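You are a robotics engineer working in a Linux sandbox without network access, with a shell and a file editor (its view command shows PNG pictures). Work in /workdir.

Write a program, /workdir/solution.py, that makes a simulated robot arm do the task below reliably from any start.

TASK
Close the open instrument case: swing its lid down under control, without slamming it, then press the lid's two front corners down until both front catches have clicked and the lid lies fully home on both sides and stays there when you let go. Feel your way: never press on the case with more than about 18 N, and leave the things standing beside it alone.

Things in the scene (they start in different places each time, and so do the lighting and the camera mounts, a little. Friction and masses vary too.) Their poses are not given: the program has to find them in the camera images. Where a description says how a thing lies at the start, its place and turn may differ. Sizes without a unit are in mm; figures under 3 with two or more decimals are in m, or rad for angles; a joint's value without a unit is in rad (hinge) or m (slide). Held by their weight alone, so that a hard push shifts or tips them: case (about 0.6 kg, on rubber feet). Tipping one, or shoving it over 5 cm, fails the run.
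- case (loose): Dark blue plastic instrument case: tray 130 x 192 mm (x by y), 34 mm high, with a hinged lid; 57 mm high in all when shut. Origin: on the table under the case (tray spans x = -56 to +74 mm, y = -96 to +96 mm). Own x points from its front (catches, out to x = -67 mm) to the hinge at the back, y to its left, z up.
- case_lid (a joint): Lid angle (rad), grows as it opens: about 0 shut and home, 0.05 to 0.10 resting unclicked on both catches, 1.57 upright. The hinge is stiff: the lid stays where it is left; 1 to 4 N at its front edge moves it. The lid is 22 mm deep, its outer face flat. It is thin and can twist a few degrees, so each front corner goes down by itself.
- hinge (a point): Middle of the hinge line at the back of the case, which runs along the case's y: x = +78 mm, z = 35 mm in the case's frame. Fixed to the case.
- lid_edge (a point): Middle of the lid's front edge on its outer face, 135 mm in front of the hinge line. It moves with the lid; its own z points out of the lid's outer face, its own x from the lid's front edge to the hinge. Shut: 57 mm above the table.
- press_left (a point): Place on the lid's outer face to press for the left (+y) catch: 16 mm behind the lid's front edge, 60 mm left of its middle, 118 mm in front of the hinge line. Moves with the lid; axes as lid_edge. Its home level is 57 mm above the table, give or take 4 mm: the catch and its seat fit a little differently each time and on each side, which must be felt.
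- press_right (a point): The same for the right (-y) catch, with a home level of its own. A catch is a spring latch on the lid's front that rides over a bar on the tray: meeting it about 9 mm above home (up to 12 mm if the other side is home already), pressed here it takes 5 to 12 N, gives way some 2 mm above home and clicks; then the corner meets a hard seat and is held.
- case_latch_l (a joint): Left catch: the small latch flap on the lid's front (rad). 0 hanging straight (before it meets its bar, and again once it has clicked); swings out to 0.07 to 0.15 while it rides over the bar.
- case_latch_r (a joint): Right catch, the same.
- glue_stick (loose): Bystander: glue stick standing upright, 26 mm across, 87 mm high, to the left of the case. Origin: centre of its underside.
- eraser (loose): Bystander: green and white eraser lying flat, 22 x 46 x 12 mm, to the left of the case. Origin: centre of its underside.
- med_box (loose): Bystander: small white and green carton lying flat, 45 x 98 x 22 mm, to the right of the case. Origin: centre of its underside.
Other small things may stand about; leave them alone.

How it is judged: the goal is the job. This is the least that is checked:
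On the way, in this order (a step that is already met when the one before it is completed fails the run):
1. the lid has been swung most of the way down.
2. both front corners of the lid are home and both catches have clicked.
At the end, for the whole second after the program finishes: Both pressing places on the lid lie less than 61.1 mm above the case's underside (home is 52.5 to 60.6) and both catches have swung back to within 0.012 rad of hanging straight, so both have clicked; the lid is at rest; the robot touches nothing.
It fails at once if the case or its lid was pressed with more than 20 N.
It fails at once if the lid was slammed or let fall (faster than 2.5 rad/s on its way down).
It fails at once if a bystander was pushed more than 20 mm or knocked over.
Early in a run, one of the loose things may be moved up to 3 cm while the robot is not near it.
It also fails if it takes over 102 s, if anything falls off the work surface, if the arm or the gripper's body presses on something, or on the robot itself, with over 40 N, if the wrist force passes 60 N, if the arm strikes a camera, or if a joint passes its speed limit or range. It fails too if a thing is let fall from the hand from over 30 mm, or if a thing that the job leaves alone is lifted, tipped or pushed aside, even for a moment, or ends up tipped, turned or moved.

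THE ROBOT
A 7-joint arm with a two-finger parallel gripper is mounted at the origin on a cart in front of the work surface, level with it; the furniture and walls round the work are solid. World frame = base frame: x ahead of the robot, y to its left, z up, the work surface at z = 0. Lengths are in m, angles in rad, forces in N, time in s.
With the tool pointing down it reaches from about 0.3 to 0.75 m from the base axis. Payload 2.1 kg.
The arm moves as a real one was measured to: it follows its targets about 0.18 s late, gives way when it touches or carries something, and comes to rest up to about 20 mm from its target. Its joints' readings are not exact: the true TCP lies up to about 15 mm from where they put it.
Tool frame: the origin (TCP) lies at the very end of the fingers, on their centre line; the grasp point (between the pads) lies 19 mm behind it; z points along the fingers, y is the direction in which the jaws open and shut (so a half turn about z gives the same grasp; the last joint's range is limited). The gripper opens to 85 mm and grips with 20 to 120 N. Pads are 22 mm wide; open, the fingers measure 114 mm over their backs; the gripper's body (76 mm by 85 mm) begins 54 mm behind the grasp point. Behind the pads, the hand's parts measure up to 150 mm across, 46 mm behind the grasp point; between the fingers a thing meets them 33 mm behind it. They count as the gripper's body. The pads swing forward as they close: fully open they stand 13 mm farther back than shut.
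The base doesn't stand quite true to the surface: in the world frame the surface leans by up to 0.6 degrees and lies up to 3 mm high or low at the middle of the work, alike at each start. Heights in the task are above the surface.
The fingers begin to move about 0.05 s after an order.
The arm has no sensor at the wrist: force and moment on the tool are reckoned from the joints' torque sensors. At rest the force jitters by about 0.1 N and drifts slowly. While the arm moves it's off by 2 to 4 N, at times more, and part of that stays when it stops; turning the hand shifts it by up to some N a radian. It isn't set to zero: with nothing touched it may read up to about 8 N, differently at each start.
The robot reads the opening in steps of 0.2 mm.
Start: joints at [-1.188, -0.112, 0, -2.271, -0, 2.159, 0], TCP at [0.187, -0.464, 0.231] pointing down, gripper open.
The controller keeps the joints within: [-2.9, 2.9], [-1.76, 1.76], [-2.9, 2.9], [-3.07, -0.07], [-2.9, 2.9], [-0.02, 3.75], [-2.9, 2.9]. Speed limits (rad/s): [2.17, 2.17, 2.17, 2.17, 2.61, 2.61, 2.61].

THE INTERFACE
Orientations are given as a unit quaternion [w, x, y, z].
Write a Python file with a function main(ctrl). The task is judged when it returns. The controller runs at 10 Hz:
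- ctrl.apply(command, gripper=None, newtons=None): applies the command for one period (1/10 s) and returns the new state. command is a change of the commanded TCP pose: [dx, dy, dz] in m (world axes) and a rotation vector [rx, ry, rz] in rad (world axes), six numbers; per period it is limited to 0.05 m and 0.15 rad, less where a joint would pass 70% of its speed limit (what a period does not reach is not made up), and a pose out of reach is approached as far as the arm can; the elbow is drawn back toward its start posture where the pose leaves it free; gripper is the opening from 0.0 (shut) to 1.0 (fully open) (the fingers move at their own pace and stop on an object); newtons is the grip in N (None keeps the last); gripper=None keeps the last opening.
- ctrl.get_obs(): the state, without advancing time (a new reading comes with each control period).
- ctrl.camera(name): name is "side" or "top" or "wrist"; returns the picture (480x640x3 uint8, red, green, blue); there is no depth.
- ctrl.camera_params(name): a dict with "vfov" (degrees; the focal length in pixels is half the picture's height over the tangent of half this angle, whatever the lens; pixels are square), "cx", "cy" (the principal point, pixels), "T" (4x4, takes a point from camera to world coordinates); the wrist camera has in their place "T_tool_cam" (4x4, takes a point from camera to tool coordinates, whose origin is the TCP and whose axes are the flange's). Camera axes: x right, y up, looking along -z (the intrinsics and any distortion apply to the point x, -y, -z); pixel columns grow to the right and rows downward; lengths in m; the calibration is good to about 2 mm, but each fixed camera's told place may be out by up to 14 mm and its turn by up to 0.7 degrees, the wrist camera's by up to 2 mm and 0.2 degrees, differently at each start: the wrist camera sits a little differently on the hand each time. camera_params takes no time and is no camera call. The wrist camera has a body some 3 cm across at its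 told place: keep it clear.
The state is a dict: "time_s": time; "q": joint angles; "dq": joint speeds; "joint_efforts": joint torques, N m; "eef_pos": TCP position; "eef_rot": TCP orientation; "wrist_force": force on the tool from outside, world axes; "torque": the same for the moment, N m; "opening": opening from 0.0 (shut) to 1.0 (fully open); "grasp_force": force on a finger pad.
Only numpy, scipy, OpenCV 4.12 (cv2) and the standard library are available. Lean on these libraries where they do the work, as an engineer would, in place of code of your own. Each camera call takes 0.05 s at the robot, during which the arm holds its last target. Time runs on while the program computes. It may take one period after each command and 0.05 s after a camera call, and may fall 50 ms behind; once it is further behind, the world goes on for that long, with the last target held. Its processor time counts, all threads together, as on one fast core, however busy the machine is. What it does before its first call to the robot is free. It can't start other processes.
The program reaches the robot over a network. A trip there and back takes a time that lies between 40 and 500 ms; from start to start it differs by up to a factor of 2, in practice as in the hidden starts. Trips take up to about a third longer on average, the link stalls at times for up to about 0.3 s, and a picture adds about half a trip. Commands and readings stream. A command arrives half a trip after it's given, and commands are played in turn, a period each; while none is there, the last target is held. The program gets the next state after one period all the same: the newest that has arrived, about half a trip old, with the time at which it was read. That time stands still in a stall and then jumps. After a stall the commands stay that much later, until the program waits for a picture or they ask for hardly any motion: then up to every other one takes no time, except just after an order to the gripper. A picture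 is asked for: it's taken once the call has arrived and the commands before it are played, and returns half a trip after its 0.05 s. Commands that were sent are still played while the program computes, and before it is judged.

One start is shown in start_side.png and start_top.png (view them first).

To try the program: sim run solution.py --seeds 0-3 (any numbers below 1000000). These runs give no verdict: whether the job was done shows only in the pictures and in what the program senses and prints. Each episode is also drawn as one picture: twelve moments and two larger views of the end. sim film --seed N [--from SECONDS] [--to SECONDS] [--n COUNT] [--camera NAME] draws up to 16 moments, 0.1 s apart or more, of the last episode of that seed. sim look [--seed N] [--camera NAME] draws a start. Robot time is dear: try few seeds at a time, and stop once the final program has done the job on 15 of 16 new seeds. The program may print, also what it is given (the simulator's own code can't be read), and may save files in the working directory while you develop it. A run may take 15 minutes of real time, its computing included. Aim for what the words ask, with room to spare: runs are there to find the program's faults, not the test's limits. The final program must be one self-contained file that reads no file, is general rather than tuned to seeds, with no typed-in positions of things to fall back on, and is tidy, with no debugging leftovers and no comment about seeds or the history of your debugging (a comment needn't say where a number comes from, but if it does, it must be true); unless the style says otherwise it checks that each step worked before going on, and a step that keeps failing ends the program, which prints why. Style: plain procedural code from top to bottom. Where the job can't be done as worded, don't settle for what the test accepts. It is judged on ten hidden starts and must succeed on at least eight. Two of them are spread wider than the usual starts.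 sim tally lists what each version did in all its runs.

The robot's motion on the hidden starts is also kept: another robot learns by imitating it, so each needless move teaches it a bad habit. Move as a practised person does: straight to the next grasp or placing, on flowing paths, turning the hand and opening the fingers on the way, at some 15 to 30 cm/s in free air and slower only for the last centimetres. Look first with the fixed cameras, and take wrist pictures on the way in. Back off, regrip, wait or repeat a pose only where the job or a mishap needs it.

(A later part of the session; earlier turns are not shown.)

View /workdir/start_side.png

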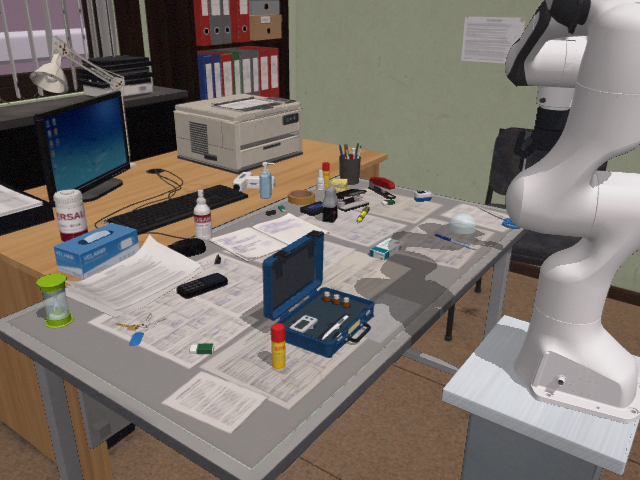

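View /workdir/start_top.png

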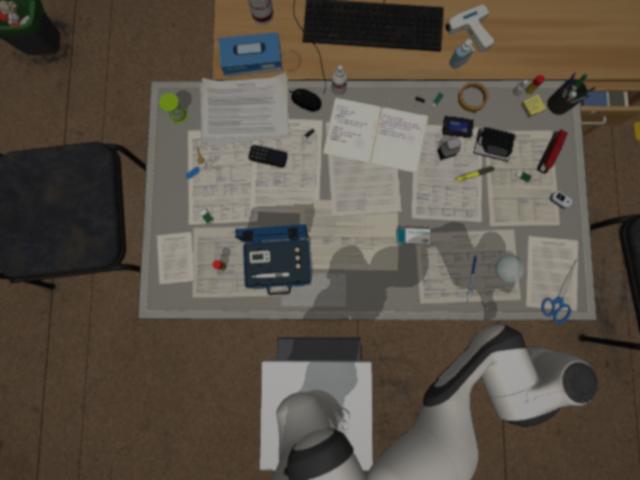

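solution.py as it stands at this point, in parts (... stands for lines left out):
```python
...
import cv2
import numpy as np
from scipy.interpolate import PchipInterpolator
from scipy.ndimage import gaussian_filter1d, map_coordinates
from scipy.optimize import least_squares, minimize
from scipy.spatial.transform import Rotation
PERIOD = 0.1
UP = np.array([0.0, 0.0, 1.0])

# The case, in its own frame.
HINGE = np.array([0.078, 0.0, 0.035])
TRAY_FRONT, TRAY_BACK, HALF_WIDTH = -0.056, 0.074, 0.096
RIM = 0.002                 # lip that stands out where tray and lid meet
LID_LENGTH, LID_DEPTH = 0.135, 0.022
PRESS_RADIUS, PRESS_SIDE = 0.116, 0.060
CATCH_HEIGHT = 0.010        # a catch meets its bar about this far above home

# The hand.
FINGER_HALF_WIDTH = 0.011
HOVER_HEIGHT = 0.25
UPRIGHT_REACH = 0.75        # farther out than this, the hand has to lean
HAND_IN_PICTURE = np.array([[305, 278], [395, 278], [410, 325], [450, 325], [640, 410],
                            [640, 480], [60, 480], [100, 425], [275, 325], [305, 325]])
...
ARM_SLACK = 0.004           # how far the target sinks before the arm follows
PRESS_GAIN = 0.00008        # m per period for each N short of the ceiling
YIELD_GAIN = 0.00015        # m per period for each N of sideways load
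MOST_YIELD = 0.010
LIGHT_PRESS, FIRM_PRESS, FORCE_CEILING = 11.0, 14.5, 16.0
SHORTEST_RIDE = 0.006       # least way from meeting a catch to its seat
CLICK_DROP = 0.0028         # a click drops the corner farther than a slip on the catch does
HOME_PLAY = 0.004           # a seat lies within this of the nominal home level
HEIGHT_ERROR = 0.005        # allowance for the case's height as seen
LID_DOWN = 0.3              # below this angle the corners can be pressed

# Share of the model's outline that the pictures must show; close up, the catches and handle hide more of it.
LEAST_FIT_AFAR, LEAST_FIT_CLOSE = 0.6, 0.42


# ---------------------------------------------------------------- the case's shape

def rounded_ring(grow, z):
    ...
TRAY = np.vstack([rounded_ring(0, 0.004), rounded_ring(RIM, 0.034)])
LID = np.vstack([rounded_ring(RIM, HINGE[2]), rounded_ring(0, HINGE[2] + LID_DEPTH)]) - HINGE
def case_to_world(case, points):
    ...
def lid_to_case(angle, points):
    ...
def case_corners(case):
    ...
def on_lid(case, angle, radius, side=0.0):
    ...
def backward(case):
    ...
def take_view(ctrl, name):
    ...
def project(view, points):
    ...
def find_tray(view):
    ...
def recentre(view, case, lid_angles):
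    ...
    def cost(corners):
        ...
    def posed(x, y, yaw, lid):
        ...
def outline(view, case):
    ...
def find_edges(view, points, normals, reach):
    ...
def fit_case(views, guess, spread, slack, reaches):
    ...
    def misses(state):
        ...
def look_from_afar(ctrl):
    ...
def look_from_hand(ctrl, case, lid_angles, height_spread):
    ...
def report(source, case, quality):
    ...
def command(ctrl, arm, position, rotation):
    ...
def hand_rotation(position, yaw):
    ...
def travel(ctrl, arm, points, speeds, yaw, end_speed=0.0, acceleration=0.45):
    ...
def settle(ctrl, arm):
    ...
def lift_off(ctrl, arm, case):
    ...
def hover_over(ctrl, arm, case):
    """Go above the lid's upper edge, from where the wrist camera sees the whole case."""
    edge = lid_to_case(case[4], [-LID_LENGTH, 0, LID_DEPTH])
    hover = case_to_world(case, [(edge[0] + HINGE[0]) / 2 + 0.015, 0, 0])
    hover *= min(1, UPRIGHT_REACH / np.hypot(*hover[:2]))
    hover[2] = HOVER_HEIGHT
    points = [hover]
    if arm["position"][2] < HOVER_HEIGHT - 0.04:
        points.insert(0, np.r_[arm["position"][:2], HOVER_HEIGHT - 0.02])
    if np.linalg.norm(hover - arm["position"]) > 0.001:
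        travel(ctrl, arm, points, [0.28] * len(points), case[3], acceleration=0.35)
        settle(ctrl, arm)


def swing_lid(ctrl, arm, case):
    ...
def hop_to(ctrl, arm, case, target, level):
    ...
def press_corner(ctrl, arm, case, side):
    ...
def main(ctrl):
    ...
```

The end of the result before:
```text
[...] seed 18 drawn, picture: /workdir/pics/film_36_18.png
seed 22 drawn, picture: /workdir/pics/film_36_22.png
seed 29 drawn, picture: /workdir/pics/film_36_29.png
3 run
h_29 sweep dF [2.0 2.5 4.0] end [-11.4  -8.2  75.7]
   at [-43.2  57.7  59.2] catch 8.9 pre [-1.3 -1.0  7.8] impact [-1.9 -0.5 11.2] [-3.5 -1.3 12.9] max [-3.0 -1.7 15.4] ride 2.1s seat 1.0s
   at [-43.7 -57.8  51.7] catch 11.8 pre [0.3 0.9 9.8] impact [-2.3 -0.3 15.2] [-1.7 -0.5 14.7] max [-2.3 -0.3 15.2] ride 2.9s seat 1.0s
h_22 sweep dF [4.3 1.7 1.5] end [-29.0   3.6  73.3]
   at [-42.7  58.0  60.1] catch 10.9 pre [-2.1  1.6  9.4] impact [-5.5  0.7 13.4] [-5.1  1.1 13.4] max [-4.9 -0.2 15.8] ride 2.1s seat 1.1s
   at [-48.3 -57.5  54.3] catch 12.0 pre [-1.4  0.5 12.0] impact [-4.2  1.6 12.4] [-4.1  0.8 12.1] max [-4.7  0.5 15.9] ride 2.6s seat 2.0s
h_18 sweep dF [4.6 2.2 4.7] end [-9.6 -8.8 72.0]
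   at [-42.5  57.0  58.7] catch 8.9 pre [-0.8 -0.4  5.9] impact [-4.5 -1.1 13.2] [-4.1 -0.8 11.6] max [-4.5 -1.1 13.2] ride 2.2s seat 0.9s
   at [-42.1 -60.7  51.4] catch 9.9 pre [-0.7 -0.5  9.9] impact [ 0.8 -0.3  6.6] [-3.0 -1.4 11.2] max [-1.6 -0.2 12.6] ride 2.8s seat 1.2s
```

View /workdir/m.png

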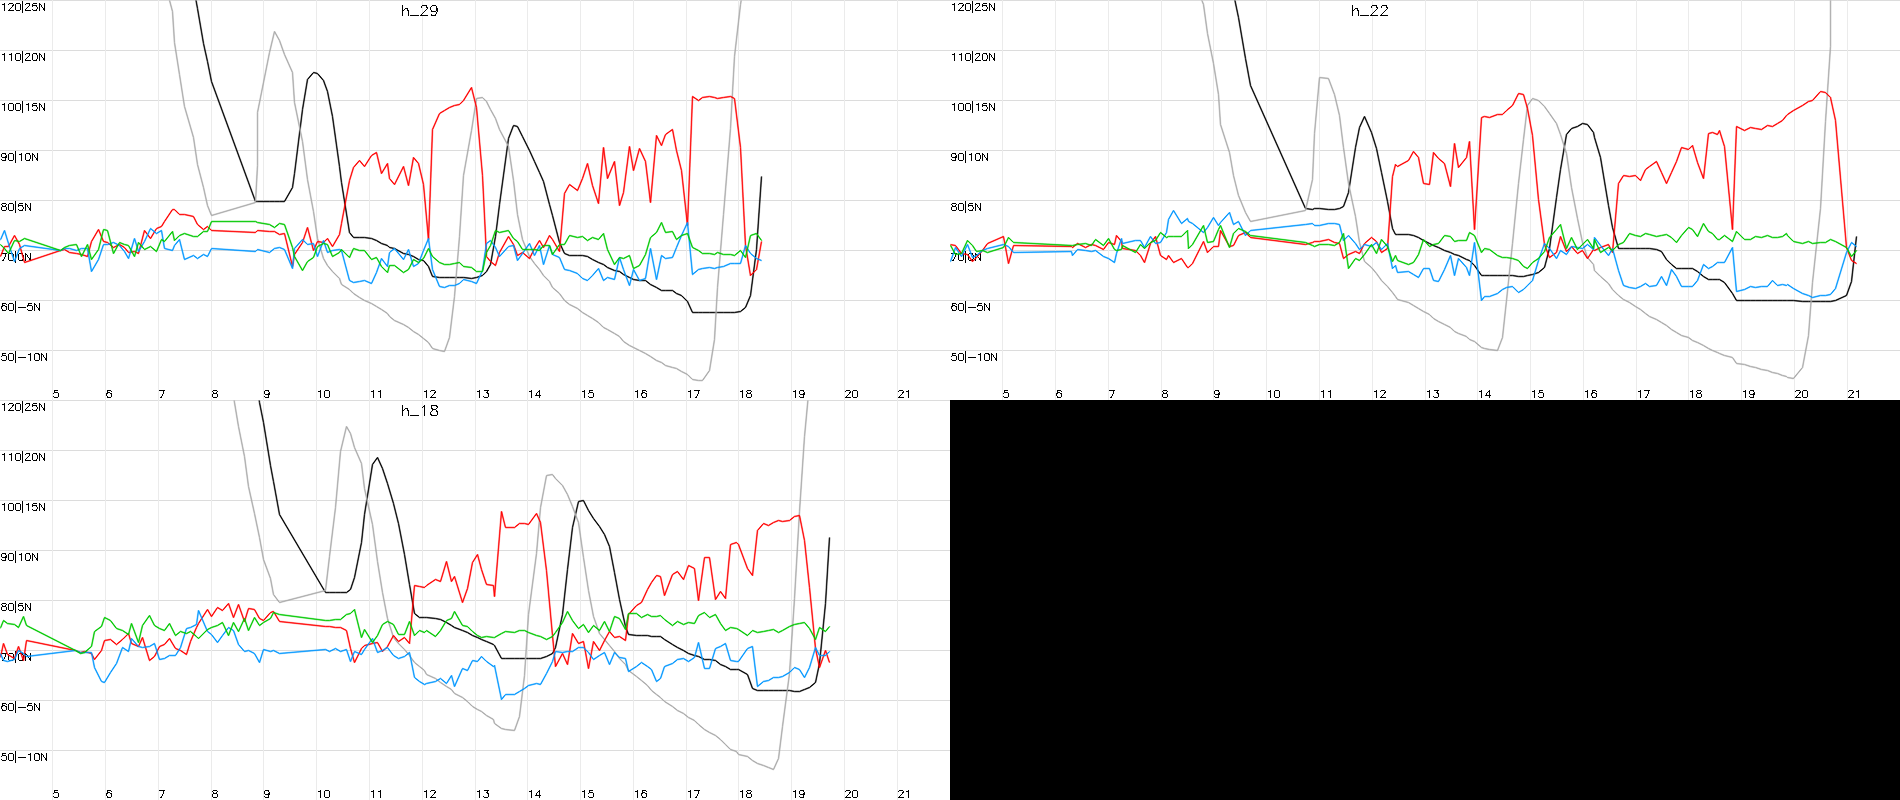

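```bash
cd /workdir; python3 - <<'E'
s=open('solution.py').read()
s=s.replace("PRESS_RADIUS, PRESS_SIDE = 0.116, 0.060","PRESS_RADIUS, PRESS_SIDE = 0.114, 0.061     # where the fingers aim: from the hinge, from the middle")
s=s.replace("""HEIGHT_ERROR = 0.005        # allowance for the case's height as seen
LID_DOWN = 0.3              # below this angle the corners can be pressed
""","""HEIGHT_ERROR = 0.005        # allowance for the case's height as seen
LID_DOWN = 0.3              # below this lid angle the corners can be pressed
""")
s=s.replace('''    """Go above the lid's upper edge, from where the wrist camera sees the whole case."""''','''    """Go above the open lid, from where the wrist camera sees the whole case."""''')
open('solution.py','w').write(s)
E
cat solution.py; sim run solution.py --seeds 1000-1007
```

```text
"""Close the instrument case: swing its lid down, then press both front corners home.

A case is the array [x, y, z, yaw, lid angle, roll, pitch]. Units: m, rad, N, s.
"""
import cv2
import numpy as np
from scipy.interpolate import PchipInterpolator
from scipy.ndimage import gaussian_filter1d, map_coordinates
from scipy.optimize import least_squares, minimize
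from scipy.spatial.transform import Rotation

PERIOD = 0.1
UP = np.array([0.0, 0.0, 1.0])

# The case, in its own frame.
HINGE = np.array([0.078, 0.0, 0.035])
TRAY_FRONT, TRAY_BACK, HALF_WIDTH = -0.056, 0.074, 0.096
RIM = 0.002                 # lip that stands out where tray and lid meet
LID_LENGTH, LID_DEPTH = 0.135, 0.022
PRESS_RADIUS, PRESS_SIDE = 0.114, 0.061     # where the fingers aim: from the hinge, from the middle
CATCH_HEIGHT = 0.010        # a catch meets its bar about this far above home

# The hand.
FINGER_HALF_WIDTH = 0.011
HOVER_HEIGHT = 0.25
UPRIGHT_REACH = 0.75        # farther out than this, the hand has to lean
HAND_IN_PICTURE = np.array([[305, 278], [395, 278], [410, 325], [450, 325], [640, 410],
                            [640, 480], [60, 480], [100, 425], [275, 325], [305, 325]])

# Pressing.
ARM_SLACK = 0.004           # how far the target sinks before the arm follows
PRESS_GAIN = 0.00008        # m per period for each N short of the ceiling
YIELD_GAIN = 0.00015        # m per period for each N of sideways load
MOST_YIELD = 0.010
LIGHT_PRESS, FIRM_PRESS, FORCE_CEILING = 11.0, 14.5, 16.0
SHORTEST_RIDE = 0.006       # least way from meeting a catch to its seat
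CLICK_DROP = 0.0028         # a click drops the corner farther than a slip on the catch does
HOME_PLAY = 0.004           # a seat lies within this of the nominal home level
HEIGHT_ERROR = 0.005        # allowance for the case's height as seen
LID_DOWN = 0.3              # below this lid angle the corners can be pressed

# Share of the model's outline that the pictures must show; close up, the catches and handle hide more of it.
LEAST_FIT_AFAR, LEAST_FIT_CLOSE = 0.6, 0.42


# ---------------------------------------------------------------- the case's shape

def rounded_ring(grow, z):
    """Corner points of the case's rounded plan, widened by `grow`, at height z."""
    radius = 0.010
    angles = (np.arange(4)[:, None] + np.linspace(0, 1, 4)).ravel() * np.pi / 2
    x = np.repeat([TRAY_BACK - radius, TRAY_FRONT + radius, TRAY_FRONT + radius, TRAY_BACK - radius], 4)
    y = np.repeat([1, 1, -1, -1], 4) * (HALF_WIDTH - radius)
    return np.c_[x + (radius + grow) * np.cos(angles), y + (radius + grow) * np.sin(angles), np.full(16, z)]


TRAY = np.vstack([rounded_ring(0, 0.004), rounded_ring(RIM, 0.034)])
LID = np.vstack([rounded_ring(RIM, HINGE[2]), rounded_ring(0, HINGE[2] + LID_DEPTH)]) - HINGE


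def case_to_world(case, points):
    return Rotation.from_euler("xyz", case[[5, 6, 3]]).apply(points) + case[:3]


def lid_to_case(angle, points):
    return Rotation.from_rotvec([0, angle, 0]).apply(points) + HINGE


def case_corners(case):
    return case_to_world(case, np.vstack([TRAY, lid_to_case(case[4], LID)]))


def on_lid(case, angle, radius, side=0.0):
    """World point on the lid's outer face, were the lid open by `angle`."""
    return case_to_world(case, lid_to_case(angle, [-radius, side, LID_DEPTH]))


def backward(case):
    """Level direction from the case's front to its hinge."""
    return np.array([np.cos(case[3]), np.sin(case[3]), 0.0])


# ---------------------------------------------------------------- seeing

def take_view(ctrl, name):
    """Take a picture; return its colour maps together with the camera's geometry."""
    image, params = ctrl.camera(name), ctrl.camera_params(name)
    clear = np.ones(image.shape[:2], np.float32)
    if name == "wrist":
        obs, tool = ctrl.get_obs(), np.eye(4)
        tool[:3, :3] = Rotation.from_quat(obs["eef_rot"], scalar_first=True).as_matrix()
        tool[:3, 3] = obs["eef_pos"]
        pose = tool @ params["T_tool_cam"]
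        cv2.fillPoly(clear, [HAND_IN_PICTURE], 0)
    else:
        pose = np.asarray(params["T"])
    pixels = image[::4, ::4].reshape(-1, 3).astype(np.float32)
    level = pixels.sum(axis=1)
    rgb = image / np.median(pixels[level >= np.percentile(level, 80)], axis=0)
    blue = cv2.GaussianBlur(rgb[..., 2] - rgb[..., 0], (0, 0), 0.8)
    # Blue speaks for the case and brightness against it; dark grey may be its foam or a shadow.
    likeness = np.clip(blue / 0.08, 0, 1) - 0.8 * np.clip((rgb[..., 0] - 0.45) / 0.3, 0, 1) - 0.2
    return {"blue": blue, "likeness": likeness, "clear": clear, "pose": pose,
            "focal": image.shape[0] / 2 / np.tan(np.radians(params["vfov"]) / 2),
            "centre": np.array([params["cx"], params["cy"]])}


def project(view, points):
    local = (points - view["pose"][:3, 3]) @ view["pose"][:3, :3]
    return view["centre"] + view["focal"] * local[:, :2] * [1, -1] / -local[:, 2:]


def find_tray(view):
    """Place and turn of the dark blue, tray-sized rectangle within the arm's reach."""
    cell = 0.005
    x, y = np.meshgrid(np.arange(0.2, 0.9, cell), np.arange(-0.6, 0.6, cell), indexing="ij")
    uv = project(view, np.c_[x.ravel(), y.ravel(), np.full(x.size, HINGE[2])])
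    plan = cv2.remap(view["likeness"], uv.astype(np.float32).reshape(*x.shape, 2), None, cv2.INTER_LINEAR)
    u, v = np.meshgrid(*2 * [np.arange(-32, 33) * cell], indexing="ij")
    matches = []
    for yaw in np.radians(np.arange(-50, 51, 5)):
        along, across = u * np.cos(yaw) + v * np.sin(yaw), abs(v * np.cos(yaw) - u * np.sin(yaw))
        inside = (along > TRAY_FRONT) & (along < TRAY_BACK) & (across < HALF_WIDTH)
        around = (along > TRAY_FRONT - 0.025) & (along < TRAY_BACK) & (across < HALF_WIDTH + 0.025) & ~inside
        kernel = inside / inside.sum() - around / around.sum()
        score = cv2.filter2D(plan, -1, kernel, borderType=cv2.BORDER_CONSTANT)
        i = score.argmax()
        matches.append((score.flat[i], x.flat[i], y.flat[i], yaw))
    return max(matches)[1:]


def recentre(view, case, lid_angles):
    """Slide, turn and open the model case until its silhouette covers the most case-like pixels."""
    votes = cv2.resize(view["likeness"] * view["clear"], None, fx=0.5, fy=0.5, interpolation=cv2.INTER_AREA)

    def cost(corners):
        mask = np.zeros(votes.shape, np.uint8)
        for part in np.split((project(view, corners) / 2).astype(np.int32), 2):
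            cv2.fillConvexPoly(mask, cv2.convexHull(part), 1)
        return -cv2.mean(votes, mask)[0] * cv2.countNonZero(mask)

    def posed(x, y, yaw, lid):
        return np.r_[x, y, case[2], yaw, lid, case[5:]]

    shifts = np.mgrid[-0.09:0.091:0.015, -0.09:0.091:0.015, 0:1].reshape(3, -1).T
    matches = []
    for lid in lid_angles:
        corners = case_corners(posed(*case[[0, 1, 3]], lid))
        matches += [(cost(corners + shift), *(case[:2] + shift[:2]), case[3], lid) for shift in shifts]
    start = np.array(min(matches)[1:])
    simplex = np.vstack([start, start + np.diag([0.008, 0.008, 0.06, 0.08])])
    best = minimize(lambda pose: cost(case_corners(posed(*pose))), start, method="Nelder-Mead",
                    options={"initial_simplex": simplex, "maxfev": 120})
    return posed(*best.x)


def outline(view, case):
    """Visible points on the case's outline, as blends of its corners, and their outward normals."""
    uv = project(view, case_corners(case))
    hulls = [part[cv2.convexHull(uv[part].astype(np.float32), returnPoints=False).ravel()]
             for part in np.split(np.arange(len(uv)), 2)]
    height, width = view["clear"].shape
    blends, normals = [], []
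    for hull, other in (hulls, hulls[::-1]):
        sides = uv[np.roll(hull, -1)] - uv[hull]
        lengths = np.linalg.norm(sides, axis=1)
        ends = np.r_[0, np.cumsum(lengths)]
        cover = uv[other].astype(np.float32)
        for place in np.interp(np.linspace(0, ends[-1], 160, endpoint=False), ends, np.arange(len(ends))):
            i, t = int(place), place % 1
            u, v = uv[hull[i]] + t * sides[i]
            in_sight = 5 < u < width - 5 and 5 < v < height - 5 and view["clear"][int(v), int(u)]
            if in_sight and cv2.pointPolygonTest(cover, (u, v), True) < -2:
                blend = np.zeros(len(uv))
                blend[hull[i]], blend[hull[(i + 1) % len(hull)]] = 1 - t, t
                blends.append(blend)
                normals.append([sides[i, 1], -sides[i, 0]] / lengths[i])
    return np.reshape(blends, (-1, len(uv))), np.reshape(normals, (-1, 2))


def find_edges(view, points, normals, reach):
    """Where the blue ends along each normal, within `reach` pixels, and how clearly (0 to 1)."""
    steps = np.arange(-reach - 4, reach + 4.1, 0.5)
    lines = points[:, None] + steps[:, None] * normals[:, None]
    blue = map_coordinates(view["blue"], [lines[..., 1], lines[..., 0]], order=1, mode="nearest")
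    fall = -gaussian_filter1d(blue, 1.5, axis=1, order=1)
    beyond = np.maximum(np.roll(blue, -7, axis=1), 0)
    merit = fall * np.exp(-0.5 * (steps / reach) ** 2) * (abs(steps) <= reach) / (1 + (beyond / 0.06) ** 2)
    near = np.clip(merit.argmax(axis=1)[:, None] + np.arange(-3, 4), 0, len(steps) - 1)
    weights = np.maximum(np.take_along_axis(fall, near, axis=1), 1e-6) ** 4
    offsets = np.average(steps[near], axis=1, weights=weights)
    return points + offsets[:, None] * normals, np.clip(merit.max(axis=1) / 0.0075, 0, 1)


def fit_case(views, guess, spread, slack, reaches):
    """Fit the case's outline to the views; return the case and the share of the outline found.

    `spread` is the guess's uncertainty; each view may slide by about `slack` pixels,
    which takes up the error in its camera's told pose.
    """
    prior = np.r_[guess, np.zeros(2 * len(views))]
    scale = np.r_[spread, np.full(2 * len(views), slack)]

    def misses(state):
        corners, slides = case_corners(state), state[7:].reshape(-1, 2)
        return np.concatenate([((project(view, blends @ corners) + slide - edges) * normals).sum(axis=1)
                               for (view, blends, normals, edges, _), slide in zip(marks, slides)])

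    state = prior
    for reach in reaches:
        marks = []
        for view, slide in zip(views, state[7:].reshape(-1, 2)):
            blends, normals = outline(view, state)
            if len(blends) < 20:
                return guess, 0.0
            points = project(view, blends @ case_corners(state)) + slide
            marks.append((view, blends, normals, *find_edges(view, points, normals, reach)))
        trust = np.concatenate([mark[-1] for mark in marks])
        for _ in range(2):
            weight = 0.3 * np.sqrt(trust / (1 + (misses(state) / (0.35 * reach)) ** 2))
            state = least_squares(lambda s: np.r_[weight * misses(s), (s - prior) / scale],
                                  state, x_scale=scale, method="lm", max_nfev=40).x
    return state[:7], np.mean(trust * (abs(misses(state)) < 2))


def look_from_afar(ctrl):
    """Find the case with the two fixed cameras; None if it is not seen."""
    for _ in range(2):
        views = [take_view(ctrl, "top"), take_view(ctrl, "side")]
        x, y, yaw = find_tray(views[0])
        spread = [0.03, 0.03, 0.002, 0.2, 0.5, 0.005, 0.005]
        fits = [fit_case(views, np.array([x, y, 0, yaw, lid, 0, 0]), spread, 5.0, (14, 9, 5, 3))
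                for lid in (1.0, 1.35, 1.7)]
        case, quality = max(fits, key=lambda fit: fit[1])
        report("fixed cameras", case, quality)
        if quality > LEAST_FIT_AFAR:
            return case
    return None


def look_from_hand(ctrl, case, lid_angles, height_spread):
    """Find the case anew with the wrist camera, its lid near one of `lid_angles`; None if it is not seen."""
    view = take_view(ctrl, "wrist")
    spread = [0.03, 0.03, height_spread, 0.1, 0.15, 0.01, 0.01]
    found, quality = fit_case([view], recentre(view, case, lid_angles), spread, 0.01, (9, 6, 4, 3))
    report("wrist camera", found, quality)
    return found if quality > LEAST_FIT_CLOSE else None


def report(source, case, quality):
    print(f"{source}: case at {np.round(case[:3], 3)}, turn {case[3]:.2f}, lid {case[4]:.2f}, fit {quality:.2f}")


# ---------------------------------------------------------------- moving

def command(ctrl, arm, position, rotation):
    """Send the target pose for one period, with the fingers shut. `arm` holds the last target."""
    turn = (rotation * arm["rotation"].inv()).as_rotvec()
    obs = ctrl.apply(np.r_[position - arm["position"], turn], gripper=0.0)
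    arm["position"], arm["rotation"] = position, rotation
    return obs


def hand_rotation(position, yaw):
    """Fingers down and the camera toward the case's front, leaning outward at long reach."""
    radius = np.hypot(*position[:2])
    lean = np.clip((radius - UPRIGHT_REACH) / 0.25, 0, 0.5)
    return Rotation.from_rotvec(lean * np.cross(position, UP) / radius) * Rotation.from_euler("xz", [np.pi, yaw])


def travel(ctrl, arm, points, speeds, yaw, end_speed=0.0, acceleration=0.45):
    """Follow a smooth path through `points`, passing each at its speed; return the states on the way."""
    points = np.vstack([arm["position"], points])
    knots = np.r_[0, np.cumsum(np.linalg.norm(np.diff(points, axis=0), axis=1))]
    along = np.linspace(0, knots[-1], 200)
    speed = np.r_[0, np.interp(along[1:-1], knots[1:], speeds), end_speed]
    speed = np.sqrt(np.min(speed ** 2 + 2 * acceleration * abs(along[:, None] - along), axis=1))
    times = np.r_[0, np.cumsum(2 * np.diff(along) / (speed[1:] + speed[:-1]))]
    stations = np.interp(np.linspace(0, times[-1], int(times[-1] / PERIOD) + 2)[1:], times, along)
    path = PchipInterpolator(knots, points)(stations)
    unturned = (arm["rotation"] * hand_rotation(points[0], yaw).inv()).as_rotvec()
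    return [command(ctrl, arm, position, Rotation.from_rotvec(left * unturned) * hand_rotation(position, yaw))
            for position, left in zip(path, 1 - stations / knots[-1])]


def settle(ctrl, arm):
    """Let the arm catch up with its target."""
    for _ in range(2):
        command(ctrl, arm, arm["position"], arm["rotation"])


def lift_off(ctrl, arm, case):
    """Raise the fingers clear of the lid."""
    clear = np.r_[arm["position"][:2], ctrl.get_obs()["eef_pos"][2] + 0.07]
    travel(ctrl, arm, [clear], [0.18], case[3])
    settle(ctrl, arm)


# ---------------------------------------------------------------- the job

def hover_over(ctrl, arm, case):
    """Go above the open lid, from where the wrist camera sees the whole case."""
    edge = lid_to_case(case[4], [-LID_LENGTH, 0, LID_DEPTH])
    hover = case_to_world(case, [(edge[0] + HINGE[0]) / 2 + 0.015, 0, 0])
    hover *= min(1, UPRIGHT_REACH / np.hypot(*hover[:2]))
    hover[2] = HOVER_HEIGHT
    points = [hover]
    if arm["position"][2] < HOVER_HEIGHT - 0.04:
        points.insert(0, np.r_[arm["position"][:2], HOVER_HEIGHT - 0.02])
    if np.linalg.norm(hover - arm["position"]) > 0.001:
        travel(ctrl, arm, points, [0.28] * len(points), case[3], acceleration=0.35)
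        settle(ctrl, arm)


def swing_lid(ctrl, arm, case):
    """Dip the fingertips behind the lid and lead it round its hinge down to the catches.

    The dip leaves room for the case to have been shifted since the last picture. The arc
    tightens as it goes, so that the fingers' friction holds the case down on its feet.
    """
    angles = np.r_[case[4] + np.array([0.33, 0.36, 0.23]), np.linspace(case[4], 0.11, 7)]
    radii = np.r_[0.162, 0.135, 0.120, np.linspace(0.118, 0.109, 7)]
    speeds = [0.2, 0.14, 0.1, 0.06, 0.07, 0.075, 0.075, 0.075, 0.07, 0.03]
    points = [on_lid(case, a, r) + FINGER_HALF_WIDTH * backward(case) for a, r in zip(angles, radii)]
    travel(ctrl, arm, points, speeds, case[3])


def hop_to(ctrl, arm, case, target, level):
    """Arch over `level` and come down on `target`, still moving; return the states on the way."""
    here, above = (np.r_[point[:2], level + 0.026] for point in (arm["position"], target))
    points, speeds = [0.12 * here + 0.88 * above - 0.006 * UP, target], [0.12, 0.03]
    if arm["position"][2] < level + 0.01:
        points = [here - 0.012 * UP, 0.75 * here + 0.25 * above + 0.002 * UP] + points
        speeds = [0.15, 0.17] + speeds
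    return travel(ctrl, arm, points, speeds, case[3], end_speed=0.015)


def press_corner(ctrl, arm, case, side):
    """Press one front corner over its catch; return whether it was felt to reach its seat.

    The arm is a spring and its readings come late, so the target sinks ever more slowly as the
    force nears FORCE_CEILING, and not at all without a fresh reading; sideways it yields. The seat
    is a standstill that follows a click and holds more than the catch took or, if no clear click
    was felt, one that holds more than any catch takes.
    """
    home = on_lid(case, 0.0, PRESS_RADIUS, side)
    level = max(home[2] + CATCH_HEIGHT, on_lid(case, case[4], PRESS_RADIUS, side)[2])
    states = hop_to(ctrl, arm, case, home + (CATCH_HEIGHT - ARM_SLACK) * UP, level)
    start, depth, aside = arm["position"], 0.0, np.zeros(3)
    downward = -UP - LID_DEPTH / PRESS_RADIUS * backward(case)      # the corner swings forward as it sinks
    for _ in range(150):
        times = np.array([state["time_s"] for state in states])
        heights = np.array([state["eef_pos"][2] for state in states]) - home[2]
        loads = np.array([state["wrist_force"] for state in states])
        in_air = heights >= min(level - home[2] + 0.005, heights.max())
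        loads -= np.median(loads[in_air], axis=0)
        forces = loads[:, 2]
        height, force = heights[-1], forces[-1]
        if height < -HOME_PLAY - 2 * HEIGHT_ERROR:
            print("the fingers went below the lid without finding a seat")
            return False

        touching = (times > times[in_air][-1]) & (forces > 3)
        ride = heights[touching].max(initial=height) - height
        catch_force = forces[touching & (heights > height + 0.001)].max(initial=0)
        arrival = times[np.flatnonzero(heights > height + 0.0005).max(initial=0) + 1]
        last_drop = np.interp(arrival - 0.25, times, heights) - height
        clicked = ride > SHORTEST_RIDE and last_drop > CLICK_DROP
        enough = np.clip(catch_force + 2, LIGHT_PRESS, FIRM_PRESS) if clicked else FIRM_PRESS
        still = abs(np.interp(times[-1] - 0.2, times, heights) - height) < 0.0003
        if still and force > enough:
            print(f"corner rode {1000 * ride:.1f} mm at up to {catch_force:.1f} N, dropped {1000 * last_drop:.1f} mm "
                  f"and holds {force:.1f} N at {1000 * height:+.1f} mm from nominal home")
            return height < HOME_PLAY + HEIGHT_ERROR

        if times[-1] > times[-2]:
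            depth += PRESS_GAIN * (FORCE_CEILING - max(force, 0))
            if touching[-1]:
                aside[:2] = np.clip(aside[:2] + YIELD_GAIN * loads[-1, :2], -MOST_YIELD, MOST_YIELD)
        states.append(command(ctrl, arm, start + depth * downward + aside, arm["rotation"]))
    print("the corner did not come to a firm stop in time")
    return False


def main(ctrl):
    # Find the case from afar.
    case = look_from_afar(ctrl)
    if case is None:
        print("Stopped: the fixed cameras do not show the case.")
        return
    obs = ctrl.get_obs()
    arm = {"position": np.array(obs["eef_pos"]), "rotation": Rotation.from_quat(obs["eef_rot"], scalar_first=True)}

    # Look closely on the way in, swing the lid down, and see that it is down.
    lid_angles = [case[4]]
    for _ in range(3):
        hover_over(ctrl, arm, case)
        seen = look_from_hand(ctrl, case, lid_angles, 0.01)
        if seen is not None and seen[4] > LID_DOWN:
            case = seen
            swing_lid(ctrl, arm, case)
            seen = look_from_hand(ctrl, case, [0.18], 0.003)
        if seen is not None:
            case = seen
            if case[4] < LID_DOWN:
                break
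        lid_angles = np.arange(0.1, 2.0, 0.2)
    else:
        lift_off(ctrl, arm, case)
        print("Stopped: after three tries the wrist camera does not show the lid down.")
        return

    # Press each front corner until its catch has clicked.
    for name, side in (("left", PRESS_SIDE), ("right", -PRESS_SIDE)):
        for tries_left in (1, 0):
            if press_corner(ctrl, arm, case, side):
                break
            lift_off(ctrl, arm, case)
            seen = look_from_hand(ctrl, case, [0.05], 0.003) if tries_left else None
            if seen is None:
                print(f"Stopped: the {name} corner could not be pressed home.")
                return
            case = seen
        case[4] = 0.0

    lift_off(ctrl, arm, case)
    print("Done: both corners were felt to reach their seats.")
seed 1000: ran (22.02 s, 0.42 s of it while the program computed)
  peaks (forces smoothed over 0.04 s; joint_speed as a share of its limit): {'wrist_N': 15.96, 'joint_speed': 0.31}
  printed:
    fixed cameras: case at [ 0.553  0.015 -0.   ], turn -0.18, lid 1.36, fit 0.90
    wrist camera: case at [ 0.591 -0.011  0.011], turn -0.17, lid 1.35, fit 0.75
    wrist camera: case at [ 0.587 -0.002  0.01 ], turn -0.17, lid 0.17, fit 0.63
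    corner rode 8.2 mm at up to 10.4 N, dropped 3.1 mm and holds 13.0 N at +2.3 mm from nominal home
    corner rode 11.4 mm at up to 9.9 N, dropped 3.5 mm and holds 12.5 N at -4.7 mm from nominal home
    Done: both corners were felt to reach their seats.
seed 1001: ran (19.99 s, 0.6 s of it while the program computed)
  peaks (forces smoothed over 0.04 s; joint_speed as a share of its limit): {'wrist_N': 13.42, 'joint_speed': 0.29}
  printed:
    fixed cameras: case at [ 0.584 -0.194 -0.   ], turn 0.22, lid 1.14, fit 0.97
    wrist camera: case at [ 0.6   -0.182  0.011], turn 0.23, lid 1.13, fit 0.85
    wrist camera: case at [ 0.596 -0.173  0.008], turn 0.22, lid 0.17, fit 0.63
    corner rode 8.7 mm at up to 6.6 N, dropped 3.5 mm and holds 11.1 N at +4.1 mm from nominal home
    corner rode 10.2 mm at up to 8.5 N, dropped 3.7 mm and holds 11.3 N at -3.9 mm from nominal home
    Done: both corners were felt to reach their seats.
seed 1002: ran (18.6 s, 0.97 s of it while the program computed)
  peaks (forces smoothed over 0.04 s; joint_speed as a share of its limit): {'wrist_N': 14.09, 'joint_speed': 0.19}
  printed:
    fixed cameras: case at [ 0.464 -0.146 -0.   ], turn -0.05, lid 1.27, fit 0.97
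    wrist camera: case at [ 0.466 -0.158  0.01 ], turn -0.06, lid 1.25, fit 0.86
    wrist camera: case at [ 0.485 -0.15   0.008], turn -0.06, lid 0.17, fit 0.85
    corner rode 8.5 mm at up to 7.1 N, dropped 3.8 mm and holds 11.1 N at +2.0 mm from nominal home
    corner rode 10.9 mm at up to 7.9 N, dropped 4.6 mm and holds 11.7 N at -6.0 mm from nominal home
    Done: both corners were felt to reach their seats.
seed 1003: ran (20.54 s, 0.97 s of it while the program computed)
  peaks (forces smoothed over 0.04 s; joint_speed as a share of its limit): {'wrist_N': 13.83, 'joint_speed': 0.31}
  printed:
    fixed cameras: case at [ 0.532 -0.04  -0.   ], turn 0.11, lid 1.46, fit 0.94
    wrist camera: case at [ 0.563 -0.089  0.011], turn 0.11, lid 1.46, fit 0.83
    wrist camera: case at [ 0.558 -0.08   0.008], turn 0.11, lid 0.18, fit 0.64
    corner rode 8.6 mm at up to 6.5 N, dropped 3.6 mm and holds 12.3 N at +2.2 mm from nominal home
    corner rode 11.1 mm at up to 7.0 N, dropped 4.4 mm and holds 13.1 N at -3.6 mm from nominal home
    Done: both corners were felt to reach their seats.
seed 1004: ran (19.52 s, 0.57 s of it while the program computed)
  peaks (forces smoothed over 0.04 s; joint_speed as a share of its limit): {'wrist_N': 14.11, 'joint_speed': 0.19}
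  printed:
    fixed cameras: case at [ 0.443 -0.183  0.   ], turn -0.07, lid 1.41, fit 0.91
    wrist camera: case at [ 0.427 -0.191  0.008], turn -0.06, lid 1.40, fit 0.83
    wrist camera: case at [ 0.425 -0.182  0.006], turn -0.06, lid 0.20, fit 0.62
    corner rode 9.4 mm at up to 11.3 N, dropped 3.1 mm and holds 13.7 N at +2.3 mm from nominal home
    corner rode 10.1 mm at up to 9.9 N, dropped 3.6 mm and holds 13.4 N at -3.3 mm from nominal home
    Done: both corners were felt to reach their seats.
seed 1005: ran (23.25 s, 0.91 s of it while the program computed)
  peaks (forces smoothed over 0.04 s; joint_speed as a share of its limit): {'wrist_N': 14.68, 'joint_speed': 0.44}
  printed:
    fixed cameras: case at [ 0.557  0.161 -0.   ], turn 0.09, lid 1.50, fit 0.95
    wrist camera: case at [0.593 0.158 0.012], turn 0.09, lid 1.50, fit 0.83
    wrist camera: case at [0.586 0.166 0.011], turn 0.09, lid 0.16, fit 0.72
    corner rode 9.5 mm at up to 9.9 N, dropped 2.9 mm and holds 12.5 N at +0.7 mm from nominal home
    corner rode 11.8 mm at up to 9.7 N, dropped 3.8 mm and holds 12.7 N at -5.2 mm from nominal home
    Done: both corners were felt to reach their seats.
seed 1006: ran (23.77 s, 0.82 s of it while the program computed)
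  peaks (forces smoothed over 0.04 s; joint_speed as a share of its limit): {'wrist_N': 15.2, 'joint_speed': 0.32}
  printed:
    fixed cameras: case at [ 0.586  0.02  -0.   ], turn -0.14, lid 1.50, fit 0.96
    wrist camera: case at [0.58  0.022 0.007], turn -0.16, lid 1.48, fit 0.80
    wrist camera: case at [0.577 0.033 0.008], turn -0.15, lid 0.13, fit 0.68
    corner rode 7.9 mm at up to 10.2 N, dropped 3.1 mm and holds 12.2 N at +4.7 mm from nominal home
    corner rode 11.4 mm at up to 12.3 N, dropped 4.0 mm and holds 14.4 N at -3.3 mm from nominal home
    Done: both corners were felt to reach their seats.
seed 1007: ran (20.74 s, 0.53 s of it while the program computed)
  peaks (forces smoothed over 0.04 s; joint_speed as a share of its limit): {'wrist_N': 14.89, 'joint_speed': 0.25}
  printed:
    fixed cameras: case at [0.528 0.039 0.   ], turn -0.17, lid 1.39, fit 0.97
    wrist camera: case at [0.555 0.017 0.009], turn -0.18, lid 1.37, fit 0.78
    wrist camera: case at [0.551 0.025 0.008], turn -0.18, lid 0.17, fit 0.72
    corner rode 8.5 mm at up to 7.4 N, dropped 3.5 mm and holds 11.3 N at +2.9 mm from nominal home
    corner rode 10.7 mm at up to 8.0 N, dropped 4.1 mm and holds 11.2 N at -2.9 mm from nominal home
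    Done: both corners were felt to reach their seats.
seed 1000 drawn, picture: /workdir/pics/film_44_1000.png
seed 1001 drawn, picture: /workdir/pics/film_44_1001.png
seed 1002 drawn, picture: /workdir/pics/film_44_1002.png
seed 1003 drawn, picture: /workdir/pics/film_44_1003.png
seed 1004 drawn, picture: /workdir/pics/film_44_1004.png
seed 1005 drawn, picture: /workdir/pics/film_44_1005.png
seed 1006 drawn, picture: /workdir/pics/film_44_1006.png
seed 1007 drawn, picture: /workdir/pics/film_44_1007.png
8 run
```

```bash
cd /workdir; sim run solution.py --seeds 1008-1015; sim tally; python3 -c "
import cv2,glob,numpy as np
L=[]
for s in range(1000,1016):
    im=cv2.imread(sorted(glob.glob(f'pics/film_*_{s}.png'))[-1]); w=im[775:1045,0:600]; w=cv2.resize(w,None,fx=.78,fy=.78,interpolation=cv2.INTER_AREA); cv2.putText(w,str(s),(5,18),0,.6,(0,255,255),2)
    t=np.hstack([im[50:200,45:245],np.zeros((150,w.shape[1]-400,3),np.uint8),im[500:650,945:1145]]); L.append(np.vstack([w,t]))
cv2.imwrite('m.png',np.vstack([np.hstack(L[i:i+4]) for i in range(0,16,4)]))"
```

View /workdir/m.png

```text
seed 1008: ran (21.07 s, 0.94 s of it while the program computed)
  peaks (forces smoothed over 0.04 s; joint_speed as a share of its limit): {'wrist_N': 14.92, 'joint_speed': 0.24}
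  printed:
    fixed cameras: case at [ 0.428  0.027 -0.   ], turn 0.30, lid 1.59, fit 0.99
    wrist camera: case at [ 0.432 -0.     0.009], turn 0.30, lid 1.58, fit 0.86
    wrist camera: case at [0.427 0.007 0.006], turn 0.30, lid 0.20, fit 0.66
    corner rode 8.9 mm at up to 10.4 N, dropped 3.4 mm and holds 14.8 N at +1.7 mm from nominal home
    corner rode 10.6 mm at up to 10.7 N, dropped 3.8 mm and holds 13.2 N at -4.8 mm from nominal home
    Done: both corners were felt to reach their seats.
seed 1009: ran (20.59 s, 0.75 s of it while the program computed)
  peaks (forces smoothed over 0.04 s; joint_speed as a share of its limit): {'wrist_N': 14.33, 'joint_speed': 0.28}
  printed:
    fixed cameras: case at [ 0.532  0.079 -0.   ], turn -0.12, lid 1.51, fit 0.92
    wrist camera: case at [0.523 0.057 0.008], turn -0.13, lid 1.48, fit 0.77
    wrist camera: case at [0.517 0.068 0.007], turn -0.13, lid 0.17, fit 0.70
    corner rode 8.4 mm at up to 9.7 N, dropped 3.2 mm and holds 11.8 N at +3.7 mm from nominal home
    corner rode 11.0 mm at up to 9.3 N, dropped 4.1 mm and holds 11.9 N at -3.6 mm from nominal home
    Done: both corners were felt to reach their seats.
seed 1010: ran (20.42 s, 1.37 s of it while the program computed)
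  peaks (forces smoothed over 0.04 s; joint_speed as a share of its limit): {'wrist_N': 15.08, 'joint_speed': 0.26}
  printed:
    fixed cameras: case at [ 0.447 -0.046 -0.   ], turn 0.30, lid 1.52, fit 0.97
    wrist camera: case at [ 0.468 -0.062  0.007], turn 0.30, lid 1.51, fit 0.87
    wrist camera: case at [ 0.458 -0.029  0.005], turn 0.29, lid 0.17, fit 0.57
    corner rode 8.3 mm at up to 8.7 N, dropped 3.3 mm and holds 13.4 N at +2.1 mm from nominal home
    corner rode 10.1 mm at up to 8.8 N, dropped 3.8 mm and holds 11.7 N at -3.9 mm from nominal home
    Done: both corners were felt to reach their seats.
seed 1011: ran (20.19 s, 0.71 s of it while the program computed)
  peaks (forces smoothed over 0.04 s; joint_speed as a share of its limit): {'wrist_N': 14.13, 'joint_speed': 0.22}
  printed:
    fixed cameras: case at [ 0.531 -0.091 -0.   ], turn -0.24, lid 1.17, fit 0.90
    wrist camera: case at [ 0.52  -0.087  0.009], turn -0.25, lid 1.13, fit 0.87
    wrist camera: case at [ 0.518 -0.077  0.007], turn -0.24, lid 0.18, fit 0.72
    corner rode 9.1 mm at up to 9.5 N, dropped 3.2 mm and holds 11.7 N at +2.5 mm from nominal home
    corner rode 11.0 mm at up to 10.7 N, dropped 3.5 mm and holds 13.1 N at -3.7 mm from nominal home
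    Done: both corners were felt to reach their seats.
seed 1012: ran (21.43 s, 1.22 s of it while the program computed)
  peaks (forces smoothed over 0.04 s; joint_speed as a share of its limit): {'wrist_N': 14.35, 'joint_speed': 0.22}
  printed:
    fixed cameras: case at [ 0.501 -0.008 -0.   ], turn 0.22, lid 1.34, fit 0.98
    wrist camera: case at [ 0.513 -0.048  0.009], turn 0.23, lid 1.34, fit 0.83
    wrist camera: case at [ 0.509 -0.041  0.006], turn 0.23, lid 0.19, fit 0.65
    corner rode 9.4 mm at up to 9.8 N, dropped 3.5 mm and holds 13.9 N at +2.4 mm from nominal home
    corner rode 11.0 mm at up to 11.7 N, dropped 3.7 mm and holds 14.2 N at -4.2 mm from nominal home
    Done: both corners were felt to reach their seats.
seed 1013: ran (20.94 s, 0.9 s of it while the program computed)
  peaks (forces smoothed over 0.04 s; joint_speed as a share of its limit): {'wrist_N': 13.75, 'joint_speed': 0.26}
  printed:
    fixed cameras: case at [ 0.542 -0.151 -0.   ], turn -0.02, lid 1.46, fit 0.96
    wrist camera: case at [ 0.543 -0.153  0.009], turn -0.02, lid 1.44, fit 0.77
    wrist camera: case at [ 0.541 -0.144  0.007], turn -0.02, lid 0.17, fit 0.62
    corner rode 9.0 mm at up to 10.6 N, dropped 3.2 mm and holds 12.6 N at +2.9 mm from nominal home
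    corner rode 11.0 mm at up to 10.6 N, dropped 3.5 mm and holds 12.9 N at -4.6 mm from nominal home
    Done: both corners were felt to reach their seats.
seed 1014: ran (20.92 s, 1.68 s of it while the program computed)
  peaks (forces smoothed over 0.04 s; joint_speed as a share of its limit): {'wrist_N': 13.63, 'joint_speed': 0.26}
  printed:
    fixed cameras: case at [ 0.544 -0.025  0.   ], turn 0.31, lid 1.35, fit 0.99
    wrist camera: case at [ 0.561 -0.017  0.01 ], turn 0.31, lid 1.34, fit 0.75
    wrist camera: case at [ 0.555 -0.008  0.008], turn 0.30, lid 0.18, fit 0.66
    corner rode 8.4 mm at up to 10.0 N, dropped 3.3 mm and holds 12.1 N at +4.0 mm from nominal home
    corner rode 11.3 mm at up to 7.8 N, dropped 4.2 mm and holds 11.2 N at -3.3 mm from nominal home
    Done: both corners were felt to reach their seats.
seed 1015: ran (19.87 s, 0.57 s of it while the program computed)
  peaks (forces smoothed over 0.04 s; joint_speed as a share of its limit): {'wrist_N': 13.86, 'joint_speed': 0.25}
  printed:
    fixed cameras: case at [ 0.524  0.127 -0.   ], turn -0.24, lid 1.12, fit 0.99
    wrist camera: case at [0.523 0.111 0.01 ], turn -0.24, lid 1.09, fit 0.86
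    wrist camera: case at [0.518 0.119 0.008], turn -0.24, lid 0.19, fit 0.70
    corner rode 8.4 mm at up to 9.8 N, dropped 3.1 mm and holds 12.0 N at +2.3 mm from nominal home
    corner rode 11.9 mm at up to 10.1 N, dropped 3.5 mm and holds 13.4 N at -3.3 mm from nominal home
    Done: both corners were felt to reach their seats.
seed 1008 drawn, picture: /workdir/pics/film_52_1008.png
seed 1009 drawn, picture: /workdir/pics/film_52_1009.png
seed 1010 drawn, picture: /workdir/pics/film_52_1010.png
seed 1011 drawn, picture: /workdir/pics/film_52_1011.png
seed 1012 drawn, picture: /workdir/pics/film_52_1012.png
seed 1013 drawn, picture: /workdir/pics/film_52_1013.png
seed 1014 drawn, picture: /workdir/pics/film_52_1014.png
seed 1015 drawn, picture: /workdir/pics/film_52_1015.png
8 run
version 1, probe0.py: 12 runs, on seeds 0-11; peak wrist force 0 N, highest fall 0 mm, largest shift of a thing to be left alone 0 mm
version 2, dev.py: 2 runs, on seeds 0-1; peak wrist force 1 N, highest fall 0 mm, largest shift of a thing to be left alone 0 mm
version 3, dev.py: 1 runs, on seeds 0; peak wrist force 15 N, highest fall 0 mm, largest shift of a thing to be left alone 0 mm
version 4, dev.py: 4 runs, on seeds 1-4; peak wrist force 17 N, highest fall 0 mm, largest shift of a thing to be left alone 0 mm
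version 5, dev.py: 5 runs, on seeds 5-6,8,10-11; peak wrist force 18 N, highest fall 0 mm, largest shift of a thing to be left alone 0 mm
version 6, dev.py: 4 runs, on seeds 6-7,9-10; peak wrist force 17 N, highest fall 0 mm, largest shift of a thing to be left alone 0 mm
version 7, dev.py: 1 runs, on seeds 2; peak wrist force 15 N, highest fall 0 mm, largest shift of a thing to be left alone 0 mm
version 8, dev.py: 4 runs, on seeds 12,29,41,46; peak wrist force 18 N, highest fall 0 mm, largest shift of a thing to be left alone 0 mm
version 9, dev.py: 3 runs, on seeds 18,22,29; peak wrist force 16 N, highest fall 0 mm, largest shift of a thing to be left alone 0 mm
version 10, solution.py as it stands: 16 runs, on seeds 1000-1015; peak wrist force 16 N, highest fall 0 mm, largest shift of a thing to be left alone 0 mm
```

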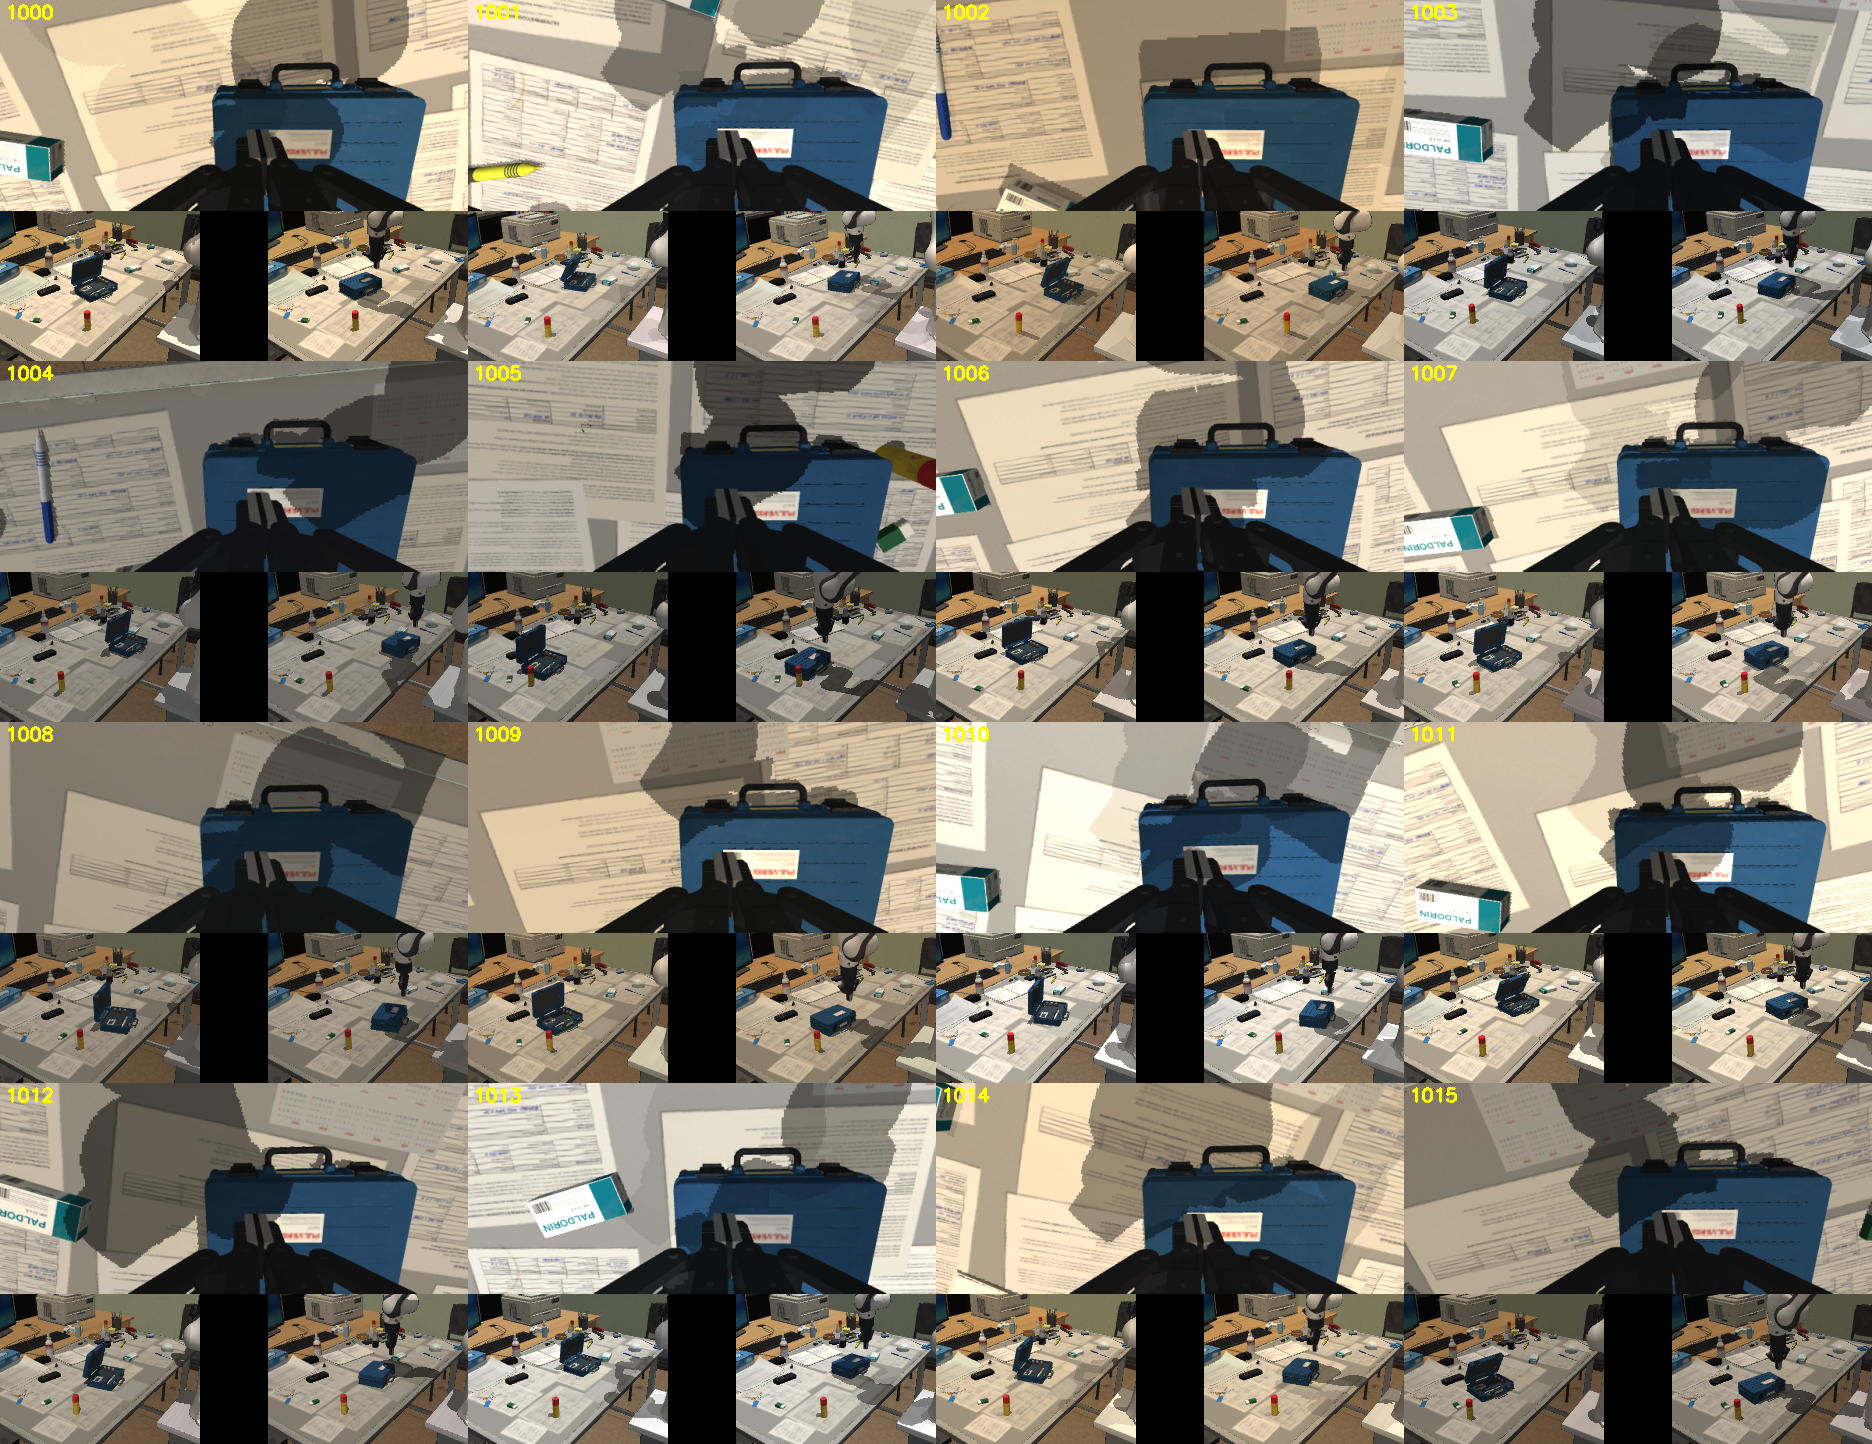

